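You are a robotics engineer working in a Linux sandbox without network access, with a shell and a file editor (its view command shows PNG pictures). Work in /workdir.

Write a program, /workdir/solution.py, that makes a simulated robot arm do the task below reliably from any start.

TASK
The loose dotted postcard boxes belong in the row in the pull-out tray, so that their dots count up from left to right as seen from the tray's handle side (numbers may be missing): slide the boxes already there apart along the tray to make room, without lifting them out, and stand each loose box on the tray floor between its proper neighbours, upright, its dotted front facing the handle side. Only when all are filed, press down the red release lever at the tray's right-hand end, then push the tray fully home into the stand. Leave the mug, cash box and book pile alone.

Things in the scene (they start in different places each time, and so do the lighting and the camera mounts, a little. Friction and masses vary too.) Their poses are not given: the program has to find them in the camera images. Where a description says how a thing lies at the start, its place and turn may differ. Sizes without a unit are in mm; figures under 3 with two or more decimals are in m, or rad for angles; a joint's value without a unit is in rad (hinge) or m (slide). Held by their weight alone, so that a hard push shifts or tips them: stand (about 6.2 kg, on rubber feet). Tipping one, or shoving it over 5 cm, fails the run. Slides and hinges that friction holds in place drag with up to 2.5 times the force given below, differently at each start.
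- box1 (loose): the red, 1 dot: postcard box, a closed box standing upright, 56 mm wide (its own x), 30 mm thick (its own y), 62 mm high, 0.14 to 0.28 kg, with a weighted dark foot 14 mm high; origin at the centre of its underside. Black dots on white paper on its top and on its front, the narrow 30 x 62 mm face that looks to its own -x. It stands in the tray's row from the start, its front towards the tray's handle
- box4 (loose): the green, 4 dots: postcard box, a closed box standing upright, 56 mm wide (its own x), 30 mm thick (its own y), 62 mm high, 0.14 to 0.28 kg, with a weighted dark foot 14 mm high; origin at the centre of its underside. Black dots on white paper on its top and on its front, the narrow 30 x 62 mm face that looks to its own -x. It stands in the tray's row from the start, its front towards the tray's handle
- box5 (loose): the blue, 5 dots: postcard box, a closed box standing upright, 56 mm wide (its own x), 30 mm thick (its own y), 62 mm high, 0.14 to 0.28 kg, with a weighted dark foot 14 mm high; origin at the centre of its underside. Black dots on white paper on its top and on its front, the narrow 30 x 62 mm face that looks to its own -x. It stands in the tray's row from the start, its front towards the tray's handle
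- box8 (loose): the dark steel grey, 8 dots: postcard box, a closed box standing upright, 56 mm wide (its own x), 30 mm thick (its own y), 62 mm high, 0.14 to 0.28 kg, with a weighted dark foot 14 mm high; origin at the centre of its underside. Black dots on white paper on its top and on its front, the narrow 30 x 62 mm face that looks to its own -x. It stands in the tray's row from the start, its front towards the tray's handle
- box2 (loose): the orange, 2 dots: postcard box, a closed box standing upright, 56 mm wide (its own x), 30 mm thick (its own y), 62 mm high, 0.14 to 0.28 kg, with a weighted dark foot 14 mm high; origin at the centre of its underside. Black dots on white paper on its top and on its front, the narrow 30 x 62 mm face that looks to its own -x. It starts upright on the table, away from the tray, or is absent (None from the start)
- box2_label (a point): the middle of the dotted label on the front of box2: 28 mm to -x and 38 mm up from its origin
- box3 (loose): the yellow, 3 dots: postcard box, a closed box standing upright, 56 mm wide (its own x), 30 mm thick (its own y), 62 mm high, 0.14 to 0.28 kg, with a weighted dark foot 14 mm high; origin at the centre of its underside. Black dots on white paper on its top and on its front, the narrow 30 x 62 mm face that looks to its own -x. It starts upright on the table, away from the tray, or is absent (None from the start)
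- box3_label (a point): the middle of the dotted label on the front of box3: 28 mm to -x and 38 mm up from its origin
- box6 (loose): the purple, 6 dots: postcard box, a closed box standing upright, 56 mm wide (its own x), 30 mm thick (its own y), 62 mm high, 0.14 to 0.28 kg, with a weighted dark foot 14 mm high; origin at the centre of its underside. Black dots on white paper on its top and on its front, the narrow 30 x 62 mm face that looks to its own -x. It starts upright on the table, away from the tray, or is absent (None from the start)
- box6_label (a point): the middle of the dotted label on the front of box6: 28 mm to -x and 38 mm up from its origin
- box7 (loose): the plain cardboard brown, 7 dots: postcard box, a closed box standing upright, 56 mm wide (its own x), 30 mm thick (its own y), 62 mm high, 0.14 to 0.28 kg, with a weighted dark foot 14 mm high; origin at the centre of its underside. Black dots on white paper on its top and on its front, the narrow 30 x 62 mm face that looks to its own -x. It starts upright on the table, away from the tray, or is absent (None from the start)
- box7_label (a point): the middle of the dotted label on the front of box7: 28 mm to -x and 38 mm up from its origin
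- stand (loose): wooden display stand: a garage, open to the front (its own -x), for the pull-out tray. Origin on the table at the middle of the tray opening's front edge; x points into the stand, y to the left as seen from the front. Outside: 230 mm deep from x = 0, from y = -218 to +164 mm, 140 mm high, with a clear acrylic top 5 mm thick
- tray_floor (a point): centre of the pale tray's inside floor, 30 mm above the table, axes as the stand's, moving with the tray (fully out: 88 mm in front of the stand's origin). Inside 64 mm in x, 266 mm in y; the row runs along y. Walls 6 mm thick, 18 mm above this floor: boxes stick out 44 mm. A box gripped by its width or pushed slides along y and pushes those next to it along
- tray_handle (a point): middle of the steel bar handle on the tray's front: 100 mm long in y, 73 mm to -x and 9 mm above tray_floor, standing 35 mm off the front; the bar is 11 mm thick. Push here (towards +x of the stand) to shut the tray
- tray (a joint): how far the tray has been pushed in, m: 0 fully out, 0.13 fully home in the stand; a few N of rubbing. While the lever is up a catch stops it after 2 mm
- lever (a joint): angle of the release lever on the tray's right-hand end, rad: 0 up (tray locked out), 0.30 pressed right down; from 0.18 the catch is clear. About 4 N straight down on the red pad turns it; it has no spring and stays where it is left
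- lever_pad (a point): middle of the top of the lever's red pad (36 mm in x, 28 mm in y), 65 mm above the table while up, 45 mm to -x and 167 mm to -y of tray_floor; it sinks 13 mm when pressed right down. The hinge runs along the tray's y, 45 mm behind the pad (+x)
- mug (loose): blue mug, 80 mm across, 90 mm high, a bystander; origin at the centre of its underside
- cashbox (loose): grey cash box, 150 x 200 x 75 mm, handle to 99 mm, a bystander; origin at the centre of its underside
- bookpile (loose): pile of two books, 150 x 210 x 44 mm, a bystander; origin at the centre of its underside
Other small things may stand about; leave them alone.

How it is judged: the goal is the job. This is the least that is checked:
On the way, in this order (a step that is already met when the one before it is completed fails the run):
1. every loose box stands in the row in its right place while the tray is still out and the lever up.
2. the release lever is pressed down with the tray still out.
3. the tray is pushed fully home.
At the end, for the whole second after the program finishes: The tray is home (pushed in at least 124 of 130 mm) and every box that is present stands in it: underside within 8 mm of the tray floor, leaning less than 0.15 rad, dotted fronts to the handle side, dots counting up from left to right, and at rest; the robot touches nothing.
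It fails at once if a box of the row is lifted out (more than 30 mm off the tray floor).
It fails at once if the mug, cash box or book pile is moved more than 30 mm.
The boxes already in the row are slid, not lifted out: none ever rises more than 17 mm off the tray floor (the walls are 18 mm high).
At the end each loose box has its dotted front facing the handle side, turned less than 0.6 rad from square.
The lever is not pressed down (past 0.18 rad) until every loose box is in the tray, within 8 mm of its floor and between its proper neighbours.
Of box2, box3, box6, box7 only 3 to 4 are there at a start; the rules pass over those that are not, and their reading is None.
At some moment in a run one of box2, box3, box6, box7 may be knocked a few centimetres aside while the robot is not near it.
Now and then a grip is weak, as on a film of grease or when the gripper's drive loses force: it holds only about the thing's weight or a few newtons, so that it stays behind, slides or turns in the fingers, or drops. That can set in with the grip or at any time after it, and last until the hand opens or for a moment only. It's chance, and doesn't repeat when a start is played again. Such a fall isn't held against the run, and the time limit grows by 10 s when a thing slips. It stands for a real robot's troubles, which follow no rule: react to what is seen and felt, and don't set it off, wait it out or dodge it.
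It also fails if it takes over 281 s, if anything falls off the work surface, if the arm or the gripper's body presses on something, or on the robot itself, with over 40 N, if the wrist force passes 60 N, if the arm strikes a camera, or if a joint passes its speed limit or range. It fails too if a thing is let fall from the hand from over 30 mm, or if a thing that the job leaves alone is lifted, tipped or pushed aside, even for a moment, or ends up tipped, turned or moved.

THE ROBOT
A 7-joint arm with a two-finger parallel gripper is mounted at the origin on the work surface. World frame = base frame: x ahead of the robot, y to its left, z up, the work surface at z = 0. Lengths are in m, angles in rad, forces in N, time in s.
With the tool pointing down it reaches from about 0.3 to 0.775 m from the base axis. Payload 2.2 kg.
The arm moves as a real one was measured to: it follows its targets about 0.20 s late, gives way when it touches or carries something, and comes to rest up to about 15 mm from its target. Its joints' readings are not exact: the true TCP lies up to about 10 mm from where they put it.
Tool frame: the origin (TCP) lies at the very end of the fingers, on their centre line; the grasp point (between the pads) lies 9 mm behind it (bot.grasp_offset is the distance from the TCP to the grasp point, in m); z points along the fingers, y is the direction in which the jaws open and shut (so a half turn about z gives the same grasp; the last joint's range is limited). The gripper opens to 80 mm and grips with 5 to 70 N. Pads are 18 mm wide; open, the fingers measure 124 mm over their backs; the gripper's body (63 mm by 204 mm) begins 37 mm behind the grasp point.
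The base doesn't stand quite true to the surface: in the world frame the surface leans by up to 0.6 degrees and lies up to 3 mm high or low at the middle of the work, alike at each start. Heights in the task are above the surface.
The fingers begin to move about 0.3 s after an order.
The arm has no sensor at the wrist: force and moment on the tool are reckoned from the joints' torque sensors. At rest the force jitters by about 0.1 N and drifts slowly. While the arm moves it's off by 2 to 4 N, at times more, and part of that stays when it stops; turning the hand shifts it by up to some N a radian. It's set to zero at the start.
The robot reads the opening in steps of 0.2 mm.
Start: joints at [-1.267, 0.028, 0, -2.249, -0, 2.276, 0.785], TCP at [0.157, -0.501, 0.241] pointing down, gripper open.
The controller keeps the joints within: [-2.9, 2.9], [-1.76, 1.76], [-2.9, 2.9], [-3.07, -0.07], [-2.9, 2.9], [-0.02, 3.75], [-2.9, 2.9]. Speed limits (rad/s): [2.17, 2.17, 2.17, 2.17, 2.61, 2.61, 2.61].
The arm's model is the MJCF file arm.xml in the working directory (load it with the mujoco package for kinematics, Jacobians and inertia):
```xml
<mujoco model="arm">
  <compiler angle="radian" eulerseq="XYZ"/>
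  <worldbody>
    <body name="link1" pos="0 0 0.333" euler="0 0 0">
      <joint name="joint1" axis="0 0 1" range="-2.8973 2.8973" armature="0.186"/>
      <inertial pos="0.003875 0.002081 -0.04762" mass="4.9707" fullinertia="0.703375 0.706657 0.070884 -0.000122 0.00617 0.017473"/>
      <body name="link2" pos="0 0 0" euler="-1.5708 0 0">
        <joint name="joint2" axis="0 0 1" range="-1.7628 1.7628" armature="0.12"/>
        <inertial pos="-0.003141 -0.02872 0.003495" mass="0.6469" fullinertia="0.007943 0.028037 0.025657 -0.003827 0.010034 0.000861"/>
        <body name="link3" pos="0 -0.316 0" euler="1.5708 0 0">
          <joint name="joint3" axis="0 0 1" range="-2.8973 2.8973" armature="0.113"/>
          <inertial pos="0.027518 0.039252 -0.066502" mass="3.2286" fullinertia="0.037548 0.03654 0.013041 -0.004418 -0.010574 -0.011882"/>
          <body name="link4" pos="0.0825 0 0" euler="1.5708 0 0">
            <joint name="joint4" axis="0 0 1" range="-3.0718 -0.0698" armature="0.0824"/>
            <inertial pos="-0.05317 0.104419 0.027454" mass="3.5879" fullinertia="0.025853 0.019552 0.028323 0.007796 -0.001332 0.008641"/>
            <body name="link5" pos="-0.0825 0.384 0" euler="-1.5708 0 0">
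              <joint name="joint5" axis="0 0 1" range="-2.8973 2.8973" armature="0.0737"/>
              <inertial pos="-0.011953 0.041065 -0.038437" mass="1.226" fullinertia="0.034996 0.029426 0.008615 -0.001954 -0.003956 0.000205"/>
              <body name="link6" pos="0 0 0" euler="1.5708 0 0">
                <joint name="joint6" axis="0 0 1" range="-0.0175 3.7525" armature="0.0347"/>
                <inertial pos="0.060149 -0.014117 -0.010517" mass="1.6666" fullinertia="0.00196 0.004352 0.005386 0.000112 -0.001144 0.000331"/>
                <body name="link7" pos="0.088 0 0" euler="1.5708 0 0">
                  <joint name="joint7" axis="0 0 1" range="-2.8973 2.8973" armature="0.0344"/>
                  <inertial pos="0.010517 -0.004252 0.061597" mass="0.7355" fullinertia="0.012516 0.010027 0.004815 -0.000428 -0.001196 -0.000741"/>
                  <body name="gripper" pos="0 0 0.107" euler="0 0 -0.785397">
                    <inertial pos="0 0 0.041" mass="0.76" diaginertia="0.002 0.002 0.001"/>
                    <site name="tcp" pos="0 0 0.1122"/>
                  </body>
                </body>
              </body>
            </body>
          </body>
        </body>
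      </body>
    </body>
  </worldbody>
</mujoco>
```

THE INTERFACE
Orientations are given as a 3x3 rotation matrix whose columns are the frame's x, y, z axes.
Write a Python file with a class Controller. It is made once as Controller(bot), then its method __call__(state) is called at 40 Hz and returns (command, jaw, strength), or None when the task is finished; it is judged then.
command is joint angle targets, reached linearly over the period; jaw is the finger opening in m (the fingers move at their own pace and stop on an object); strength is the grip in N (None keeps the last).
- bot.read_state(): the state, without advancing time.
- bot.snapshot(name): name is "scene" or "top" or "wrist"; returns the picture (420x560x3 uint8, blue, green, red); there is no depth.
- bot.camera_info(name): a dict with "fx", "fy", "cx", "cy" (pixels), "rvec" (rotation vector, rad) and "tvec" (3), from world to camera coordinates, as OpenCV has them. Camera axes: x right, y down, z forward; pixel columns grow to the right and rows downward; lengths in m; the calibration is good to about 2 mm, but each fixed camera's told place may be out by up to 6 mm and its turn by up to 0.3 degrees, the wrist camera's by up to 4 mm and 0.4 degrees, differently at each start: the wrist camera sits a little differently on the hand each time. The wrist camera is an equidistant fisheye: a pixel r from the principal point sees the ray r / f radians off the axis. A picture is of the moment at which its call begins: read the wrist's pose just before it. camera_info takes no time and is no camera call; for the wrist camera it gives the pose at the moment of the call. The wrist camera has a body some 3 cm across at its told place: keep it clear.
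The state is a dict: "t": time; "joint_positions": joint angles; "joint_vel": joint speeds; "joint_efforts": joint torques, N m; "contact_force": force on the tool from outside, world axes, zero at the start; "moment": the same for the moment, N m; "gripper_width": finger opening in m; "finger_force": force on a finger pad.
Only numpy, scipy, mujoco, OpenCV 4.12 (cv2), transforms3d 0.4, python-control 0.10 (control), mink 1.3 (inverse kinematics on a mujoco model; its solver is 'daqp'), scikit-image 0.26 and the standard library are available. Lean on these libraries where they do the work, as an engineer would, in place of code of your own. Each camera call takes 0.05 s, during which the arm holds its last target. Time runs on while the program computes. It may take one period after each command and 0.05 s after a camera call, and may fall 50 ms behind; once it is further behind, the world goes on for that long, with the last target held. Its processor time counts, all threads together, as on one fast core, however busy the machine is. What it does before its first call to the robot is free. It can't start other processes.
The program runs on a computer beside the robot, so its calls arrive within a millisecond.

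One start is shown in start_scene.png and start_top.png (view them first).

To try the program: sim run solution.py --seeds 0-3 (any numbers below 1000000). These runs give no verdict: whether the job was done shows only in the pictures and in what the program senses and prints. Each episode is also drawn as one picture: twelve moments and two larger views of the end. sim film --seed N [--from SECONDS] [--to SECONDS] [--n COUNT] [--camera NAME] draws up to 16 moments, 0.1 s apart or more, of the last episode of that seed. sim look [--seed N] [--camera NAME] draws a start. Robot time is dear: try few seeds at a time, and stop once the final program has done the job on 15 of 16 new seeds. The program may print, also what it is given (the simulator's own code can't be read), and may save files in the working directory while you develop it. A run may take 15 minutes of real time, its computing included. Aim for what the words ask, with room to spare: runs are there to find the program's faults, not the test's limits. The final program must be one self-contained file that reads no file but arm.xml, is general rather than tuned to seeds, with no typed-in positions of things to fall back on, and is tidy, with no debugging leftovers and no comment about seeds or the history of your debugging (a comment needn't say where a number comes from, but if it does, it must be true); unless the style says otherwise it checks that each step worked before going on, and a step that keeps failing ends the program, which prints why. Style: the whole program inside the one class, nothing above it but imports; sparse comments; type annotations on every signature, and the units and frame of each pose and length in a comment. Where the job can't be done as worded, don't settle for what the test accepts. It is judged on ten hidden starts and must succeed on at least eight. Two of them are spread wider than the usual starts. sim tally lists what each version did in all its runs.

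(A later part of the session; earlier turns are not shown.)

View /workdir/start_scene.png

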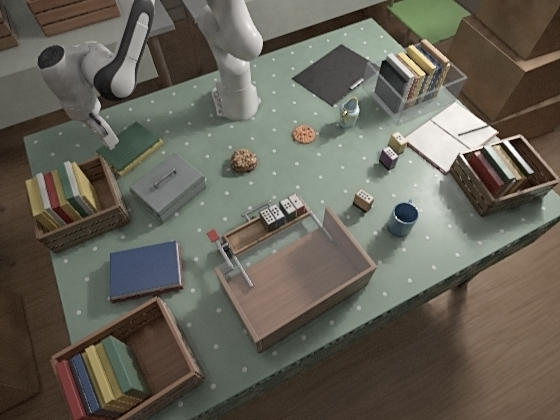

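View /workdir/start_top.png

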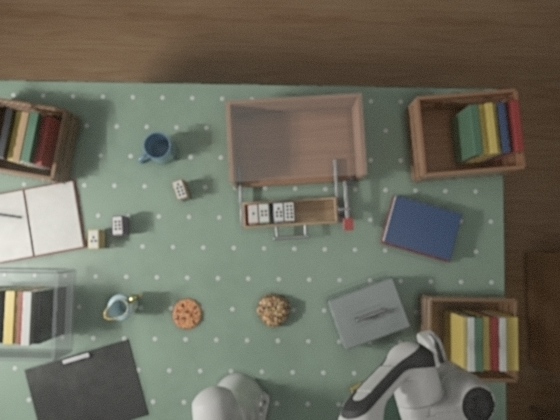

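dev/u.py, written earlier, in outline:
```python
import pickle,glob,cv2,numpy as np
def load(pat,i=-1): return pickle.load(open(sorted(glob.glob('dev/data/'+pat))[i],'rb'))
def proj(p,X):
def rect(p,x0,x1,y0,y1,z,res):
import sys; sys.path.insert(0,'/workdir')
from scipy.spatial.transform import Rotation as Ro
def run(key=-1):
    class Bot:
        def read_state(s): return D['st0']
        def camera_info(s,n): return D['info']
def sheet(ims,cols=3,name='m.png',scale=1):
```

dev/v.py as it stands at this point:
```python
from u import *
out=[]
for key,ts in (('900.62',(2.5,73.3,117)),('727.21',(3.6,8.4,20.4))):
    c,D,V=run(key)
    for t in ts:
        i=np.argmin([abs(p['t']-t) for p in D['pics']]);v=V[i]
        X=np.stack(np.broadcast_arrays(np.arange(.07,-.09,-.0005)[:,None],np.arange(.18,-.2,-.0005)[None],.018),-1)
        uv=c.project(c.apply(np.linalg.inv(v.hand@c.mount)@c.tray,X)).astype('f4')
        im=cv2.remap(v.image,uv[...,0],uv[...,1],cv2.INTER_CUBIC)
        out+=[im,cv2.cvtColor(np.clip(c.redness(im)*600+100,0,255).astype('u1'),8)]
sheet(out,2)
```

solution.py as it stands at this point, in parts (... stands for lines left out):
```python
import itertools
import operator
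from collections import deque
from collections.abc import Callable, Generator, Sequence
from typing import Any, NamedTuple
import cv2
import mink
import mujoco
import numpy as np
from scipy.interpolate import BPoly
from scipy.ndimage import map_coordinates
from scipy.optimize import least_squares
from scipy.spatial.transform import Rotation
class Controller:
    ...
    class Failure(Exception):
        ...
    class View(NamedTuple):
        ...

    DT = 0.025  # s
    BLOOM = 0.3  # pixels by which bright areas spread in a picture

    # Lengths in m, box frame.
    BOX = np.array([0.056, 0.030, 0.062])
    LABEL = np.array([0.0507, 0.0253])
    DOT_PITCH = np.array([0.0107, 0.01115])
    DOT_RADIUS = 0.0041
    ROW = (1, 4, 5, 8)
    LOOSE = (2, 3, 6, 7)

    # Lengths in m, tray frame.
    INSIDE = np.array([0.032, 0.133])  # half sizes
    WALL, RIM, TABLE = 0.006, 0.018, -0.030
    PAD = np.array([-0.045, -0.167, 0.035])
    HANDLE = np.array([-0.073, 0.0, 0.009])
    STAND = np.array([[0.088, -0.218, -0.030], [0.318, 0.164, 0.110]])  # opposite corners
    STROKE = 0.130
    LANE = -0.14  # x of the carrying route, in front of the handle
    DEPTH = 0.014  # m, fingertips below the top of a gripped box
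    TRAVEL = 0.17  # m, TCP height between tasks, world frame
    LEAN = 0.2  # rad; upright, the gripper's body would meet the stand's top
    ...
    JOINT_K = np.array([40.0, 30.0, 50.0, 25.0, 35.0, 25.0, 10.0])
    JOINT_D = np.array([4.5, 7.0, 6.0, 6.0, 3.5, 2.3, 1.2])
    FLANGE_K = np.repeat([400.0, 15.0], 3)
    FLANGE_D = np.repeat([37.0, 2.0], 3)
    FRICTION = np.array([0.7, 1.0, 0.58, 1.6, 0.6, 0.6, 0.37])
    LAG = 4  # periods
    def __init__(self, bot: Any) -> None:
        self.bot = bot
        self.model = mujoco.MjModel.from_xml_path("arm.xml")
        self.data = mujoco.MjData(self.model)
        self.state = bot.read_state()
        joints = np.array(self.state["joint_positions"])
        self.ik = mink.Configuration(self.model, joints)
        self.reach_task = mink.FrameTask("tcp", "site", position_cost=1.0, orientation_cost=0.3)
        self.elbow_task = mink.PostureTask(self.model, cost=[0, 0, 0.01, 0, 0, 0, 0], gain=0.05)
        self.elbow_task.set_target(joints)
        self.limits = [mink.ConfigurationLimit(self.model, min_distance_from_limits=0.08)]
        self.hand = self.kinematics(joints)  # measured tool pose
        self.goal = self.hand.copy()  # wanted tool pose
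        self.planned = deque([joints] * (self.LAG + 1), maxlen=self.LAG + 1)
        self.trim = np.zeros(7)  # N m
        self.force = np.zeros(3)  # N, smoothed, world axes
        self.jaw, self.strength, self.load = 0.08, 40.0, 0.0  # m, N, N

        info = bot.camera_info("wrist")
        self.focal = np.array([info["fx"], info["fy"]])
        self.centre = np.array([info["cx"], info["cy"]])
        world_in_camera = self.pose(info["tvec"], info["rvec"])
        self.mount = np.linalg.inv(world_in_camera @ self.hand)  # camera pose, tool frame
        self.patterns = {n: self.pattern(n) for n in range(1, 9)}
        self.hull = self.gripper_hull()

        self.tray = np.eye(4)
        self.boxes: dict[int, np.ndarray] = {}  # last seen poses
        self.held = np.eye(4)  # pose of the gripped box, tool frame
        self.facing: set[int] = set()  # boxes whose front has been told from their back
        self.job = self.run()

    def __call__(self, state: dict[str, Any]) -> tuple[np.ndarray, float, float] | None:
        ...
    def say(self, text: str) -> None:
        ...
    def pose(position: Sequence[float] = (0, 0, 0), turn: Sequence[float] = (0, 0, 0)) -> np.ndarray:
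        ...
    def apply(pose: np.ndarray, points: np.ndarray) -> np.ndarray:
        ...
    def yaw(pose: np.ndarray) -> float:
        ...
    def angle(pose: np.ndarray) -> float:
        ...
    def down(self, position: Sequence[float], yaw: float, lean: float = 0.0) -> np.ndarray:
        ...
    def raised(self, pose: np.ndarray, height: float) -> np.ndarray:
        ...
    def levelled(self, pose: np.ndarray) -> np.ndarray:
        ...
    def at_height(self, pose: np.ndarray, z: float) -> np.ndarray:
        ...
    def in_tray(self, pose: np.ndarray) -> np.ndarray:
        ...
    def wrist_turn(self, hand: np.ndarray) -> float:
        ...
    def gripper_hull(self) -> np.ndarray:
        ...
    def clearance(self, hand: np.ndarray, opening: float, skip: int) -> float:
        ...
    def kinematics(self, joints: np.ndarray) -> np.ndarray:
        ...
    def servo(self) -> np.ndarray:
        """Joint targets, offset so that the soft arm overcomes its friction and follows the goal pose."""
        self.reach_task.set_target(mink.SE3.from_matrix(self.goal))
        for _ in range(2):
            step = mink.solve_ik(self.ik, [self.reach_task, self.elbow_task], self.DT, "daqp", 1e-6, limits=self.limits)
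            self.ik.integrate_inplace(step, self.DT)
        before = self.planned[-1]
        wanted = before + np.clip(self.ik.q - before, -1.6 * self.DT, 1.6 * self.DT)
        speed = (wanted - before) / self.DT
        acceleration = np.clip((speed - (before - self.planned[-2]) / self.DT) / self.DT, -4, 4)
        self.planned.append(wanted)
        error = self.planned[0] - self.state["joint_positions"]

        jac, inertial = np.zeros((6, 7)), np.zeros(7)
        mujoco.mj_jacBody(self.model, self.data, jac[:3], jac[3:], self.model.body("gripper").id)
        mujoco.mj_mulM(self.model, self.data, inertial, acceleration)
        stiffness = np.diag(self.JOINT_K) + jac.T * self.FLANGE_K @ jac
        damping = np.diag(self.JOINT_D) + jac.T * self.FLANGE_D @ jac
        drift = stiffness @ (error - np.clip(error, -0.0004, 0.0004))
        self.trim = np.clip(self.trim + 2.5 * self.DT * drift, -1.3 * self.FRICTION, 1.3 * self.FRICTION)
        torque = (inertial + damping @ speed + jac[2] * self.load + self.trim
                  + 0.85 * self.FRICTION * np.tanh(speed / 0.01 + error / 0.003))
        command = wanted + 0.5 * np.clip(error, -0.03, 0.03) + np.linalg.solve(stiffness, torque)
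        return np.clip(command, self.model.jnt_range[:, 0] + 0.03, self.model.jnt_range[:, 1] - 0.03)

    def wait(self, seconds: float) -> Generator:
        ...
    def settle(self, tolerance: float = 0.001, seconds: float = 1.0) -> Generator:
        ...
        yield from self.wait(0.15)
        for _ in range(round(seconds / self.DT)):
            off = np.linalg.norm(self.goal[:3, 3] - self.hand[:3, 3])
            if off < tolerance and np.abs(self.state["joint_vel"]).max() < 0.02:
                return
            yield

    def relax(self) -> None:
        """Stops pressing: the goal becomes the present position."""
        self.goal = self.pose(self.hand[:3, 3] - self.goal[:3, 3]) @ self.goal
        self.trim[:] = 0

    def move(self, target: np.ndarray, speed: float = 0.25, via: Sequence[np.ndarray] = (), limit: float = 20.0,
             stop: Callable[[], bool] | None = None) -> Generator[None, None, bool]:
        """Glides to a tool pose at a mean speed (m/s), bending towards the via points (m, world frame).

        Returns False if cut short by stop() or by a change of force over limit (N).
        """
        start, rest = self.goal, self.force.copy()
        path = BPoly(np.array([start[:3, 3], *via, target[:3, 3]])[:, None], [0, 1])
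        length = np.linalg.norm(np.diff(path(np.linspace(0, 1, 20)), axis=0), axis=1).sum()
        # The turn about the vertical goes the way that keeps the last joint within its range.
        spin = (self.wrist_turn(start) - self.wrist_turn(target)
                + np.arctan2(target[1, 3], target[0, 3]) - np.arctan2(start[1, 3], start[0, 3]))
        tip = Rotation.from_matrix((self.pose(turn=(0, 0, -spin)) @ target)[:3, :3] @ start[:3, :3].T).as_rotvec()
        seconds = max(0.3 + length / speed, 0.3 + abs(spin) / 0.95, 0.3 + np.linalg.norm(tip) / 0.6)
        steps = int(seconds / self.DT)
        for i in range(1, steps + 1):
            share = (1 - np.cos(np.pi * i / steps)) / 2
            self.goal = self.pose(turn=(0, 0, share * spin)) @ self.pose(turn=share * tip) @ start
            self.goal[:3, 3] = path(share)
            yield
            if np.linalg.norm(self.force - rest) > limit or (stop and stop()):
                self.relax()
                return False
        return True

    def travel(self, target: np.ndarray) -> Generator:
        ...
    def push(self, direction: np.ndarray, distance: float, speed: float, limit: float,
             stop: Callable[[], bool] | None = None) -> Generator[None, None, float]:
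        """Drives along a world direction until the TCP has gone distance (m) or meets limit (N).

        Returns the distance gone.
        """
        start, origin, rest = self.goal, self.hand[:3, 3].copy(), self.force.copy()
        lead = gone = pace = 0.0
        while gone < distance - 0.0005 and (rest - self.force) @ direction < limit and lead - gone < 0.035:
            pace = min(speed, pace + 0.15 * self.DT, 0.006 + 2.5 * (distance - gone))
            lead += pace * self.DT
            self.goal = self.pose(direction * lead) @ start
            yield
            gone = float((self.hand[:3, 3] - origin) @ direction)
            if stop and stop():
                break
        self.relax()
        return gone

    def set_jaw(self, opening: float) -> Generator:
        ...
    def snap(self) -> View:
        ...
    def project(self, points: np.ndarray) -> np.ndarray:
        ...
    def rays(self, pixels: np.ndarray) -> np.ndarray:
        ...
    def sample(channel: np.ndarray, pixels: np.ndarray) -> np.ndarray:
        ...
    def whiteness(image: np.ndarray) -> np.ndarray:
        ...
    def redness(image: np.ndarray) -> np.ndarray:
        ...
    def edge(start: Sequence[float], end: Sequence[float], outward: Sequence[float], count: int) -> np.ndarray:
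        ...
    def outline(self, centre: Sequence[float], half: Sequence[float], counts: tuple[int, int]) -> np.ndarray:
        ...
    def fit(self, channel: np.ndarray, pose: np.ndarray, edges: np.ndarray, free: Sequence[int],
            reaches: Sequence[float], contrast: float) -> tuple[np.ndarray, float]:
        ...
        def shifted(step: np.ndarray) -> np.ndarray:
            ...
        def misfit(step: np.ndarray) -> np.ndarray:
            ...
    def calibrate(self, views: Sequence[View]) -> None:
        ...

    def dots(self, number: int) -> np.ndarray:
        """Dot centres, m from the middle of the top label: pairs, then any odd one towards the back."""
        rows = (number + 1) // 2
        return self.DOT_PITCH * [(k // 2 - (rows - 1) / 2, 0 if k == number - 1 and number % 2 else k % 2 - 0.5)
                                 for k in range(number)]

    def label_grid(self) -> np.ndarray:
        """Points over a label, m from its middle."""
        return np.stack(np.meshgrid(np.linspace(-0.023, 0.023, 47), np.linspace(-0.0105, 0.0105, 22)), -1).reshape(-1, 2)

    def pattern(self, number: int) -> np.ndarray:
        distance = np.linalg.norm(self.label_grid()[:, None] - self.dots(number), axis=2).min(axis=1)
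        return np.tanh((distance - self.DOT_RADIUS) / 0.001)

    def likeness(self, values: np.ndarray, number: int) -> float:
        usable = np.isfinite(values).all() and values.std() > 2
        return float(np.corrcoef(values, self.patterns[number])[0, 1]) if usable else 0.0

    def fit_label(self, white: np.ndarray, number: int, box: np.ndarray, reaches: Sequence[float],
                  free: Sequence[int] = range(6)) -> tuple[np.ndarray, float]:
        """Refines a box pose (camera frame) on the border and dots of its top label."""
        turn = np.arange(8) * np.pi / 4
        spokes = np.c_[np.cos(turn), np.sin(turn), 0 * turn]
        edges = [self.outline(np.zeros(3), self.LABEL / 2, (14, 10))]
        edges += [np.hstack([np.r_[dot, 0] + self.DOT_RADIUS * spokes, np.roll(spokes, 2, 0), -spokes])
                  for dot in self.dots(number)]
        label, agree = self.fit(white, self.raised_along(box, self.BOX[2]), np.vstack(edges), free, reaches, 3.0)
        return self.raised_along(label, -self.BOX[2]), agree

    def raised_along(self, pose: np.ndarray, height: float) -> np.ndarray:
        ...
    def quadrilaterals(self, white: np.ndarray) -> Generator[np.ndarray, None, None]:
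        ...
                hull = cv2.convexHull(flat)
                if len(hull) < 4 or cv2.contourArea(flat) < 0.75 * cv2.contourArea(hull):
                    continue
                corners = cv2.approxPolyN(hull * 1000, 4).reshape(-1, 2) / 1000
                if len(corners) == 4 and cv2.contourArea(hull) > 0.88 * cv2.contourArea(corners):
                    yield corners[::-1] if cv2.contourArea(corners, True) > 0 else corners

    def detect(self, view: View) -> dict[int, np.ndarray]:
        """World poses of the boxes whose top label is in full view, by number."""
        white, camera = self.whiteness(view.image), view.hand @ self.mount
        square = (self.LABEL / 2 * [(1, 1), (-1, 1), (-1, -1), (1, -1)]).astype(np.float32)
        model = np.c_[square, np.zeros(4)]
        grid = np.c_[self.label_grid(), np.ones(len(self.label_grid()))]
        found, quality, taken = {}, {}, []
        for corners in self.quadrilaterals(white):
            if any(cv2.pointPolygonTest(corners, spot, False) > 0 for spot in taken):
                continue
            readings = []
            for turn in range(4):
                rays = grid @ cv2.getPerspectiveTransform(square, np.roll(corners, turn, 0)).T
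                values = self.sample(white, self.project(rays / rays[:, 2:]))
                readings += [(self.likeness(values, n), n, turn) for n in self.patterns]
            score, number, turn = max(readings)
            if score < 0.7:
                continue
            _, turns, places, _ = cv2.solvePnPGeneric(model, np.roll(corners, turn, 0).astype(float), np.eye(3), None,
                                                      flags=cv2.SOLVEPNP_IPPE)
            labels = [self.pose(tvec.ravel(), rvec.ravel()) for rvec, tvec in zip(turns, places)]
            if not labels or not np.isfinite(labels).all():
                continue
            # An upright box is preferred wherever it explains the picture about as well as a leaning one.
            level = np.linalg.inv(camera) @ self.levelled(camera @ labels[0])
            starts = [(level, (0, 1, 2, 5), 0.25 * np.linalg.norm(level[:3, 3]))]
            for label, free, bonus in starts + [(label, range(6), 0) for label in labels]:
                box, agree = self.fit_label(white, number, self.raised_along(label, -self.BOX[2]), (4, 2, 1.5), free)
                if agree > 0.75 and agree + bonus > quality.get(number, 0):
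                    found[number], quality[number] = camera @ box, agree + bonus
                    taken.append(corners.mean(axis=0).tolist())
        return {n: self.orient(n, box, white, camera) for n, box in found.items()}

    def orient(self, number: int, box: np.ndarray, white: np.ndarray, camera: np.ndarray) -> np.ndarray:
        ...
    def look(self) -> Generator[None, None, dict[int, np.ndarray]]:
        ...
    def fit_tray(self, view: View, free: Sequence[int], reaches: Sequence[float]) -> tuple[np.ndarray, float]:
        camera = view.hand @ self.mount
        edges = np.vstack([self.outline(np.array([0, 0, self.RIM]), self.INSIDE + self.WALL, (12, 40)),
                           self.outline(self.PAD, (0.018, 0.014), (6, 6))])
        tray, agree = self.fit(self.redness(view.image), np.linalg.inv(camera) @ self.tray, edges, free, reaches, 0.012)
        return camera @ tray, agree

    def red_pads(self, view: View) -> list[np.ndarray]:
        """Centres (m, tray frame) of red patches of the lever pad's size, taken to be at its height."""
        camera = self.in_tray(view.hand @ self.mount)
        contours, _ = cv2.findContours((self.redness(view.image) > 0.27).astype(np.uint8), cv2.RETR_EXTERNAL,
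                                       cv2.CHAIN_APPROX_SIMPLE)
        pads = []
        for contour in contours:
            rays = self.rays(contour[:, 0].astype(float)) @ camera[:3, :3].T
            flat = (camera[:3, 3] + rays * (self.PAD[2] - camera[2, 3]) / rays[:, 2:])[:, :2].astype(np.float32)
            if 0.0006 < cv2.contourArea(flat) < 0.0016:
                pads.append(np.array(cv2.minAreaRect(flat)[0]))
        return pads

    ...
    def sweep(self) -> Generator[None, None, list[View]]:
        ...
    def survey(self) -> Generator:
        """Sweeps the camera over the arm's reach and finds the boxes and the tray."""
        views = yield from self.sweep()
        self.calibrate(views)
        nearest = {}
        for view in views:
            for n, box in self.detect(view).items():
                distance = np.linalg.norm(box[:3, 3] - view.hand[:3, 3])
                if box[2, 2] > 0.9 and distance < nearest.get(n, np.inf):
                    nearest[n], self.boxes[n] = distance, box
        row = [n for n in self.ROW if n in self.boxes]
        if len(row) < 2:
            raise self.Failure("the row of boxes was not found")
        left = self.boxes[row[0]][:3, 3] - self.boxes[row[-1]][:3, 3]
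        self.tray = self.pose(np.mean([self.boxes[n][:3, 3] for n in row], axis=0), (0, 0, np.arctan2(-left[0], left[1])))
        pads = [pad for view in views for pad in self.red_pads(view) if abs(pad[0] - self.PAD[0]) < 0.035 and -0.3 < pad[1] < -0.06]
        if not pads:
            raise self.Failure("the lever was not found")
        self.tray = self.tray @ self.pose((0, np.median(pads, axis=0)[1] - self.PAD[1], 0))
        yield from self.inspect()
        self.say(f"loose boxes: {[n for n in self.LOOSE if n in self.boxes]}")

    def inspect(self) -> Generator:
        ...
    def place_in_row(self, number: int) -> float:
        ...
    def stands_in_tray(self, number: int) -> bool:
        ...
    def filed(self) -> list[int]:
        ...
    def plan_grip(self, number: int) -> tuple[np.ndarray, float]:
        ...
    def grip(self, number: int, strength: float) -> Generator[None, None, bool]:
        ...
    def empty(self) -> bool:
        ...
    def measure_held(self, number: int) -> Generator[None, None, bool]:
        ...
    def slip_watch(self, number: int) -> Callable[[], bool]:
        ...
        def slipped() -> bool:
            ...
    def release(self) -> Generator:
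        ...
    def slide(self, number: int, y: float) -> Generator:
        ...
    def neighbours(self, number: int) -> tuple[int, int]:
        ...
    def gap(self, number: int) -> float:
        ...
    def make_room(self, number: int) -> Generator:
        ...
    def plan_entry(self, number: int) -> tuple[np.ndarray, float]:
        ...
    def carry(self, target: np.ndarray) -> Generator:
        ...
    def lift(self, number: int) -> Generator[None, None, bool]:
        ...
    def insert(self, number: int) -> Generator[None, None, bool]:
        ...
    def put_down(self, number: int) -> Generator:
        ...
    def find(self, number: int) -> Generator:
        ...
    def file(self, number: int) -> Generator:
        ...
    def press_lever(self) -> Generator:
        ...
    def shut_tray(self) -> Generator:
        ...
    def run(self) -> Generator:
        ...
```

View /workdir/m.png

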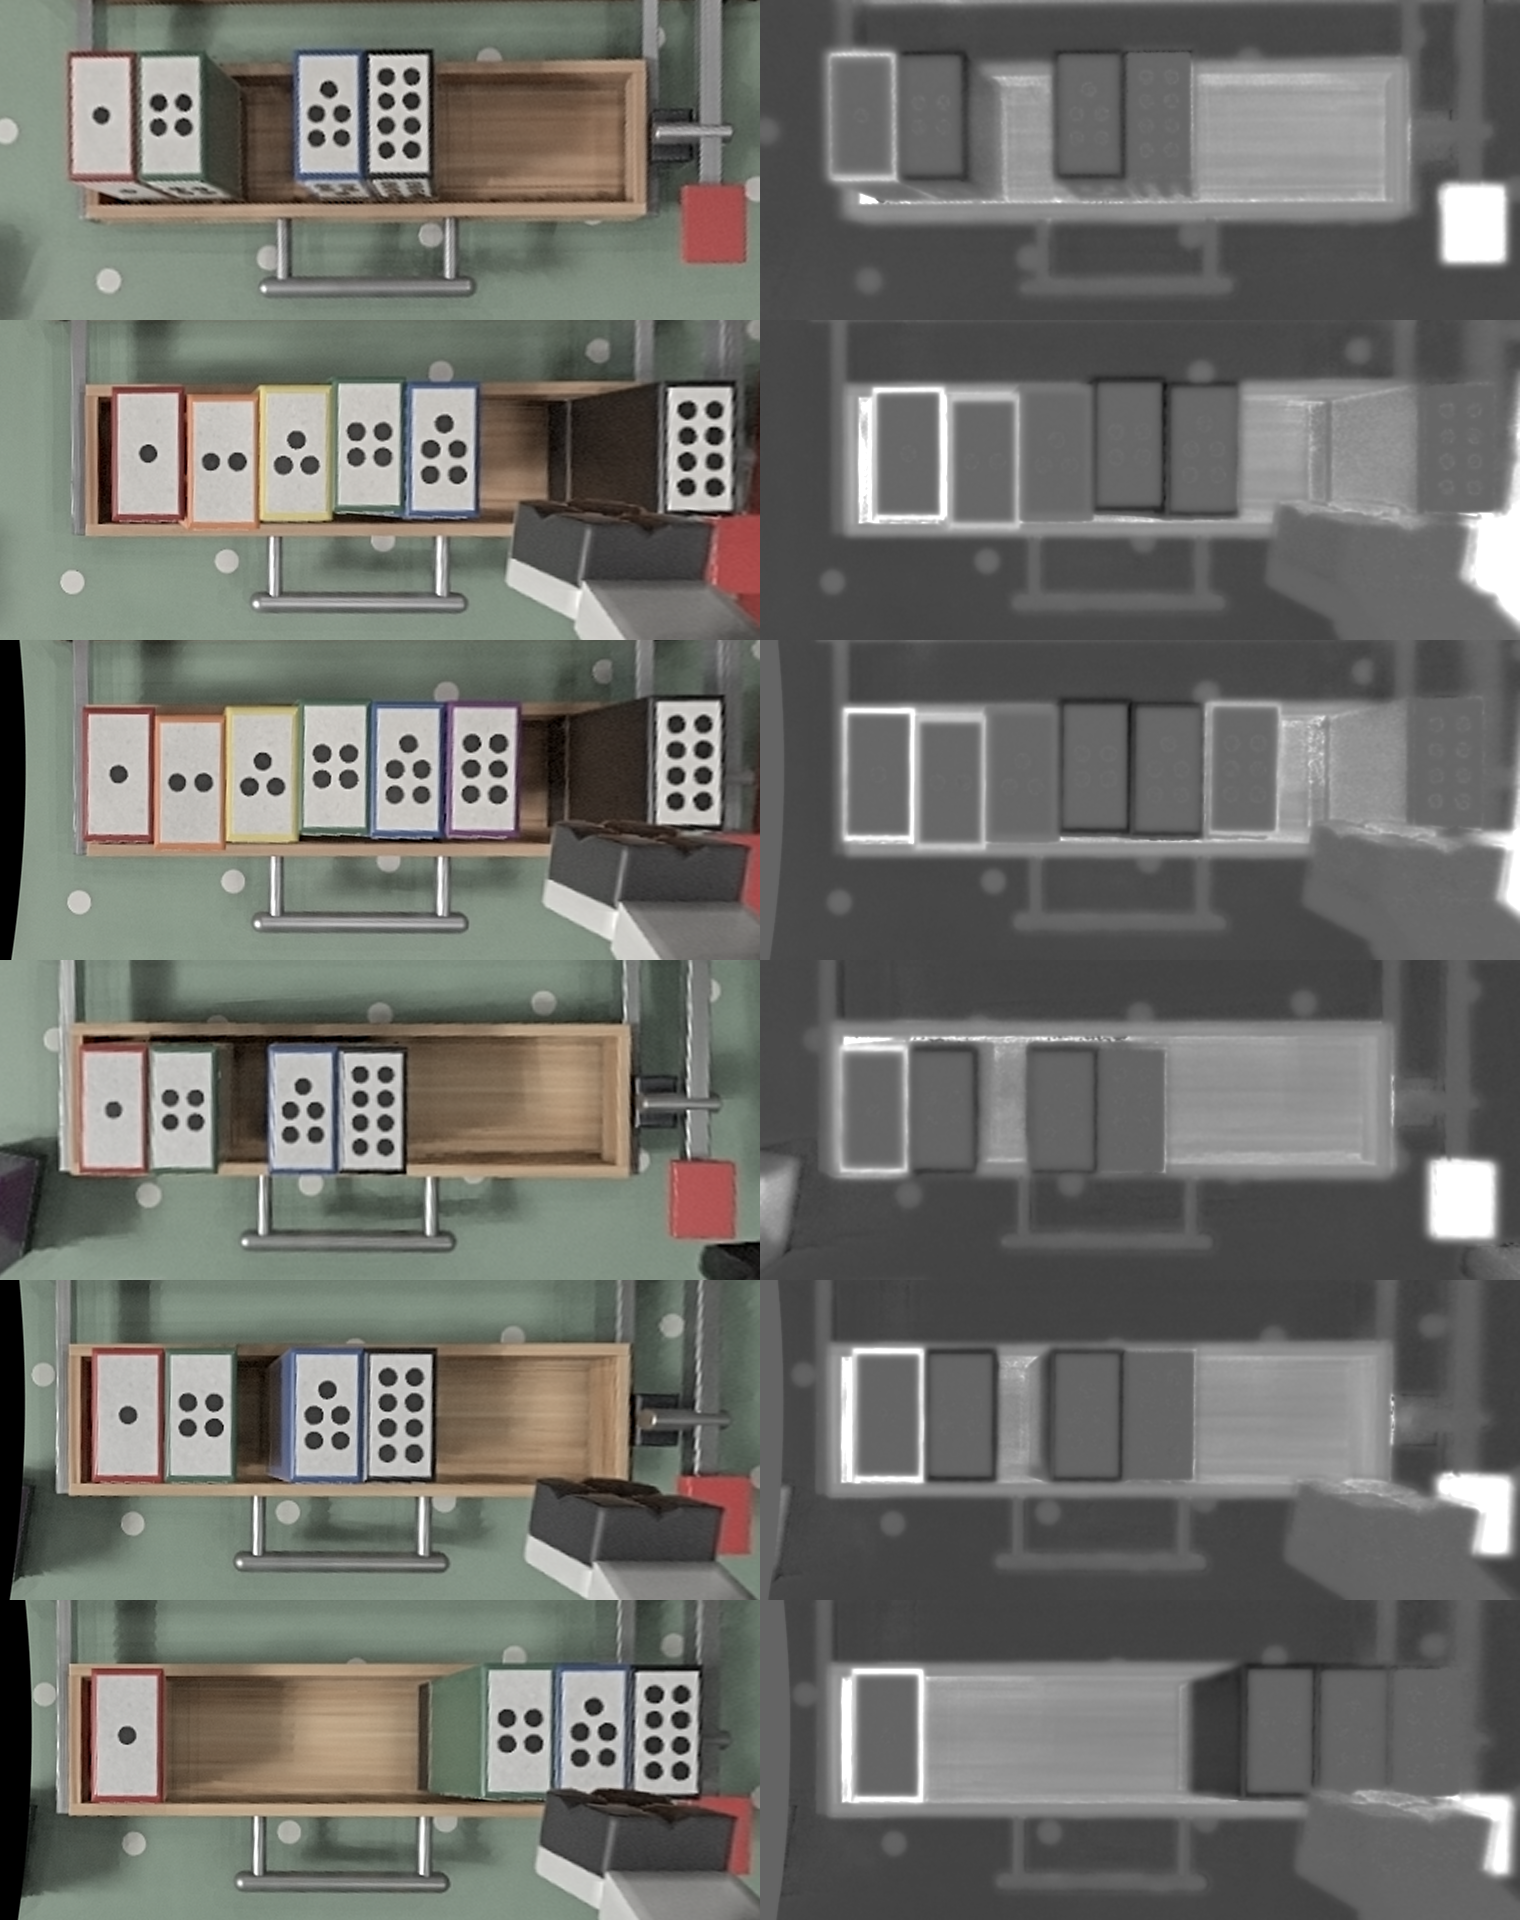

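```bash
cd /workdir; python - <<'E'
s=open('solution.py').read()
def rep(a,b,n=1):
    global s
    assert s.count(a)>=1,a
    s=s.replace(a,b)
def between(a,b,new):
    global s
    i=s.index(a);j=s.index(b,i) if b else len(s)
    s=s[:i]+new+s[j:]
rep("-1.3 * self.FRICTION, 1.3 * self.FRICTION","-2 * self.FRICTION, 2 * self.FRICTION")
between("    def relax(","    def move(",'''    def relax(self, trim: np.ndarray) -> None:
        """Stops pressing: the goal becomes the present pose, with the trim (N m) from before the contact."""
        joints = np.array(self.state["joint_positions"])
        self.goal, self.trim = self.hand.copy(), trim
        self.ik.update(joints)
        self.planned.extend([joints] * (self.LAG + 1))

''')
rep("start, rest = self.goal, self.force.copy()","start, rest, trim = self.goal, self.force.copy(), self.trim")
rep("start, origin, rest = self.goal, self.hand[:3, 3].copy(), self.force.copy()","start, origin, rest, trim = self.goal, self.hand[:3, 3].copy(), self.force.copy(), self.trim")
rep("self.relax()","self.relax(trim)")
between("    def label_grid(","    def fit_label(",'''    def pattern(self, number: int) -> np.ndarray:
        """Brightness over the grid on a box's top: dark dots, white paper, a darker rim."""
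        to_dot = np.linalg.norm(self.grid[:, None] - self.dots(number), axis=2).min(axis=1) - self.DOT_RADIUS
        to_rim = (self.LABEL / 2 - np.abs(self.grid)).min(axis=1)
        return np.tanh(to_dot / 0.001) + 0.7 * np.tanh(to_rim / 0.001)

    @staticmethod
    def likeness(values: np.ndarray, patterns: np.ndarray) -> np.ndarray:
        """Correlation of sampled brightness with each pattern."""
        if not values.std() > 2:
            return np.zeros(len(patterns))
        return np.corrcoef(values, patterns)[0, 1:]

''')
rep("        self.patterns = {n: self.pattern(n) for n in range(1, 9)}\n",'''        # Points on a box's top, m from its middle, box axes.
        self.grid = np.mgrid[-0.027:0.027:55j, -0.014:0.014:29j].reshape(2, -1).T
        self.patterns = np.array([self.pattern(n) for n in range(1, 9)])
''')
between("    def detect(","    def red_pads(",'''    def read_labels(self, white: np.ndarray) -> list[tuple[int, np.ndarray]]:
        """Number and corners (camera frame, z = 1) of each patch that looks like a top label."""
        grid = np.c_[self.grid, np.ones(len(self.grid))]
        readings = []
        for quadrilateral in self.quadrilaterals(white):
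            for turn in range(4):
                corners = np.roll(quadrilateral, turn, 0)
                rays = grid @ cv2.getPerspectiveTransform(self.CORNERS.astype(np.float32), corners).T
                scores = self.likeness(self.sample(white, self.project(rays / rays[:, 2:])), self.patterns)
                readings.append((scores.max(), int(scores.argmax()) + 1, corners))
        labels = []
        for score, number, corners in sorted(readings, key=operator.itemgetter(0), reverse=True):
            middle = corners.mean(axis=0).tolist()
            if score > 0.7 and all(cv2.pointPolygonTest(other, middle, False) < 0 for _, other in labels):
                labels.append((number, corners))
        return labels

    def first_guesses(self, corners: np.ndarray, camera: np.ndarray) -> list[np.ndarray]:
        """Label poses (camera frame) from its corners: the level one, then the two free solutions."""
        rays = np.c_[corners, np.ones(4)] @ camera[:3, :3].T
        (scale, offset), *_ = np.linalg.lstsq(np.c_[self.CORNERS @ (1, 1j), np.ones(4)], -rays[:, :2] @ (1, 1j) / rays[:, 2])
        level = self.pose(camera[:3, 3] + np.array([offset.real, offset.imag, -1]) / abs(scale), (0, 0, np.angle(scale)))
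        _, turns, places, _ = cv2.solvePnPGeneric(np.c_[self.CORNERS, np.zeros(4)], corners.astype(float), np.eye(3), None,
                                                  flags=cv2.SOLVEPNP_IPPE)
        free = [self.pose(tvec.ravel(), rvec.ravel()) for rvec, tvec in zip(turns, places)]
        return [np.linalg.inv(camera) @ level] + [label for label in free if np.isfinite(label).all()]

    def detect(self, view: View) -> dict[int, np.ndarray]:
        """World poses, by number, of the standing or fallen boxes whose top label is in full view."""
        white, camera = self.whiteness(view.image), view.hand @ self.mount
        found, quality = {}, {}
        for number, corners in self.read_labels(white):
            for i, label in enumerate(self.first_guesses(corners, camera)):
                box, agree = self.fit_label(white, number, self.raised_along(label, -self.BOX[2]), (2, 1.5, 1.5),
                                            range(6) if i else (0, 1, 2, 5))
                # An upright box is preferred wherever it explains the picture about as well as a leaning one.
                merit = agree + (0 if i else 0.25 * np.linalg.norm(label[:3, 3]))
                box = camera @ box
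                if agree > 0.72 and merit > quality.get(number, 0) and (box[2, 2] > 0.75 or self.fallen(box)):
                    found[number], quality[number] = box, merit
        return {n: self.orient(n, box, white, camera) for n, box in found.items()}

    def fallen(self, box: np.ndarray) -> bool:
        """Whether a box pose is one of lying on a broad side on the table."""
        return abs(box[2, 1]) > 0.96 and abs(self.raised_along(box, self.BOX[2])[2, 3] - self.BOX[1] / 2) < 0.015

    def orient(self, number: int, box: np.ndarray, white: np.ndarray, camera: np.ndarray) -> np.ndarray:
        """Settles which end is the front where the top label looks the same both ways round."""
        if number % 2 and number > 1:
            self.facing.add(number)
            return box
        options = [box, box @ self.pose(turn=(0, 0, np.pi))]
        keep = np.all(np.abs(self.grid) < (0.0195, 0.0105), axis=1)
        along, across = self.grid[keep].T
        face = np.c_[np.full(len(along), -self.BOX[0] / 2), across, 0.038 - 0.96 * along]  # front label, m, box frame
        for option in options:
            seen = np.linalg.inv(camera) @ option
            if seen[:3, 0] @ seen[:3, 3] < self.BOX[0] / 2 + 0.15 * np.linalg.norm(seen[:3, 3]):
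                continue
            for dy, dz in itertools.product((0, -0.002, 0.002), (0, -0.003, 0.003)):
                values = self.sample(white, self.project(self.apply(seen, face + (0, dy, dz))))
                if self.likeness(values, self.patterns[:, keep])[number - 1] > 0.7:
                    self.facing.add(number)
                    return option
        forward = self.boxes[number][:3, 0] if number in self.boxes else box[:3, 3]
        return options[int(box[:3, 0] @ forward < 0)]

    def look(self) -> Generator[None, None, dict[int, np.ndarray]]:
        yield from self.settle(0.002, 0.5)
        self.view = self.snap()
        seen = self.detect(self.view)
        self.boxes.update(seen)
        yield
        return seen

    def fit_tray(self, free: Sequence[int], reaches: Sequence[float]) -> bool:
        """Refines the tray's pose in the last view on its wooden rim and the posts of its handle."""
        edges = [self.outline(np.array([0, 0, self.RIM]), self.INSIDE + self.WALL, (8, 40))]
        for post, side in itertools.product((-0.043, 0.043), (-1, 1)):  # m, tray frame
            y, z = post + 0.0035 * side, self.HANDLE[2]
            edges.append(self.edge((-0.046, y, z), (-0.064, y, z), (0, side, 0), 8))
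        camera = self.view.hand @ self.mount
        tray, agree = self.fit(np.minimum(self.redness(self.view.image), 0.1), np.linalg.inv(camera) @ self.tray,
                               np.vstack(edges), free, reaches, 0.01)
        self.agree = agree
        if agree > 0.3:
            self.tray = camera @ tray
        return agree > 0.3

    def doubt(self, points: np.ndarray) -> float:
        """Share of points (m, world frame) that no picture of the first sweep showed to be empty space."""
        free = np.zeros(len(points), bool)
        for camera, bare in self.bare_table:
            free |= self.sample(bare, self.project(self.apply(np.linalg.inv(camera), points))) > 0.5
        return float(np.mean(~free & (points[:, 2] < 0.092)))

    @staticmethod
    def bare_pixels(image: np.ndarray) -> np.ndarray:
        """Mask of the tablecloth, taken to have the picture's commonest hue."""
        colour = cv2.blur(image.astype(np.float32), (3, 3)) + 5
        chroma = colour[..., :2] / colour.sum(axis=2, keepdims=True)
        mask = np.linalg.norm(chroma - np.median(chroma, axis=(0, 1)), axis=2) < 0.022
        return cv2.morphologyEx(mask.astype(np.float32), cv2.MORPH_CLOSE, np.ones((15, 15)))

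''')
rep("    DOT_PITCH =","    CORNERS = LABEL / 2 * np.array([(1, 1), (-1, 1), (-1, -1), (1, -1)])\n    DOT_PITCH =")
rep("        self.calibrate(views)\n","        self.calibrate(views)\n        self.bare_table = [(view.hand @ self.mount, self.bare_pixels(view.image)) for view in views]\n")
open('solution.py','w').write(s)
E
cat > dev/v.py <<'E'
from u import *
import time
for key in ('900.62','727.21'):
    c,D,V=run(key)
    for p,v in zip(D['pics'],V):
        if 'det' not in p: continue
        t=time.process_time();d=c.detect(v);t=time.process_time()-t;c.boxes.update(d);c.tray=D['tray']
        ch=[n for n in set(d)|set(p['det']) if n not in d or n not in p['det'] or np.linalg.norm(c.raised_along(d[n],.062)[:3,3]-c.raised_along(p['det'][n],.062)[:3,3])>0.002 or c.angle(np.linalg.inv(d[n])@p['det'][n])>.08]
        for n in ch: print(f"{p['t']:.1f} {t:.2f}",n,*[np.round(eul(c.in_tray(c.raised_along(x[n],.062))),2) if n in x else None for x in (p['det'],d)])
        if c.in_tray(v.hand)[2,3]>0.19 and p['t']>8:
            o=[]
            for dy in (-.005,.005):
                c.tray=D['tray']@c.pose((dy*.7,dy,0),(0,0,dy*4));c.view=v;c.fit_tray((0,1,5),(10,4,2));o.append(np.round(eul(c.tray)[[0,1,5]],3))
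            print('    tray',round(p['t'],1),round(c.agree,2),*o)
    print(c.facing)
    sheet([v.image for v in V[:4]]+[cv2.cvtColor((c.bare_pixels(v.image)*255).astype('u1'),8) for v in V[:4]],4,scale=.75)
E
python dev/v.py
```

View /workdir/m.png

```text
4.5 0.15 3 [ 13.17 431.66  33.93   0.03  -0.06   0.65] [ 11.02 431.55  38.56   0.     0.     0.64]
    tray 8.9 0.5 [ 590.822 -187.714   -0.126] [ 590.827 -187.697   -0.126]
10.3 0.13 5 [-1.91 10.36 63.15  0.    0.    0.  ] None
    tray 21.4 0.46 [ 591.473 -188.174   -0.135] [ 592.028 -187.938   -0.129]
    tray 22.4 0.41 [ 592.854 -188.454   -0.127] [ 592.858 -188.444   -0.127]
39.3 0.15 8 None [   1.59 -121.19   63.63    0.      0.     -0.  ]
    tray 39.3 0.5 [ 591.702 -188.037   -0.133] [ 591.726 -187.981   -0.132]
    tray 40.4 0.45 [ 592.29  -188.187   -0.13 ] [ 592.3   -188.183   -0.129]
58.9 0.11 1 [ -1.13 110.4   61.27  -0.01  -0.01   0.  ] None
58.9 0.11 3 [-14.49  26.9   66.05  -0.09  -0.21  -0.  ] [-14.46  27.49  65.79  -0.    -0.22   0.  ]
    tray 62.2 0.55 [ 591.934 -187.967   -0.132] [ 591.935 -187.967   -0.132]
    tray 72.1 0.54 [ 591.399 -188.793   -0.135] [ 591.381 -188.75    -0.136]
    tray 73.3 0.44 [ 592.592 -188.391   -0.127] [ 592.521 -188.437   -0.128]
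74.8 0.14 2 [-4.35 78.02 60.35 -0.04  0.    0.  ] None
    tray 80.8 0.57 [ 591.392 -188.816   -0.136] [ 591.366 -188.796   -0.137]
    tray 82.0 0.5 [ 592.504 -188.246   -0.127] [ 592.516 -188.248   -0.127]
    tray 91.3 0.53 [ 591.953 -187.91    -0.133] [ 591.98  -187.918   -0.132]
92.8 0.14 2 [-4.02 78.16 59.9  -0.03 -0.01  0.  ] None
    tray 99.7 0.54 [ 591.542 -188.634   -0.136] [ 591.523 -188.759   -0.137]
    tray 117.0 0.53 [ 591.573 -188.825   -0.137] [ 591.584 -188.81    -0.137]
    tray 133.0 0.54 [ 591.635 -188.84    -0.136] [ 591.616 -188.894   -0.136]
134.6 0.18 1 [ -0.72 119.48  60.78  -0.01  -0.     0.  ] None
    tray 141.6 0.5 [ 591.696 -188.832   -0.137] [ 591.708 -188.818   -0.136]
    tray 155.1 0.49 [ 591.73  -188.865   -0.136] [ 591.733 -188.866   -0.136]
168.9 0.13 1 [126.5  139.69  18.31  -2.83   1.49   0.39] None
{2, 3, 5, 7}
5.8 0.17 3 [ 21.95 319.12  23.35  -1.04  -0.5    0.77] [ 20.23 319.78  26.69  -0.     0.     0.49]
5.8 0.17 7 [146.08 272.77 -10.05   3.06   1.48  -0.32] [157.79 267.83 -23.39   0.     0.     2.73]
8.4 0.15 1 [  0.77 112.71  77.71  -0.     0.     0.  ] [ -0.13 113.13  58.46  -0.     0.    -0.  ]
    tray 8.4 0.56 [505.035  -7.978  -0.064] [505.365  -1.996  -0.064]
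20.4 0.15 1 [  0.78 112.25  78.3   -0.     0.     0.  ] [ -0.17 112.96  59.46  -0.     0.    -0.  ]
    tray 20.4 0.49 [504.442  -8.618  -0.076] [504.872  -2.218  -0.071]
{2, 3, 5, 6, 7}
```

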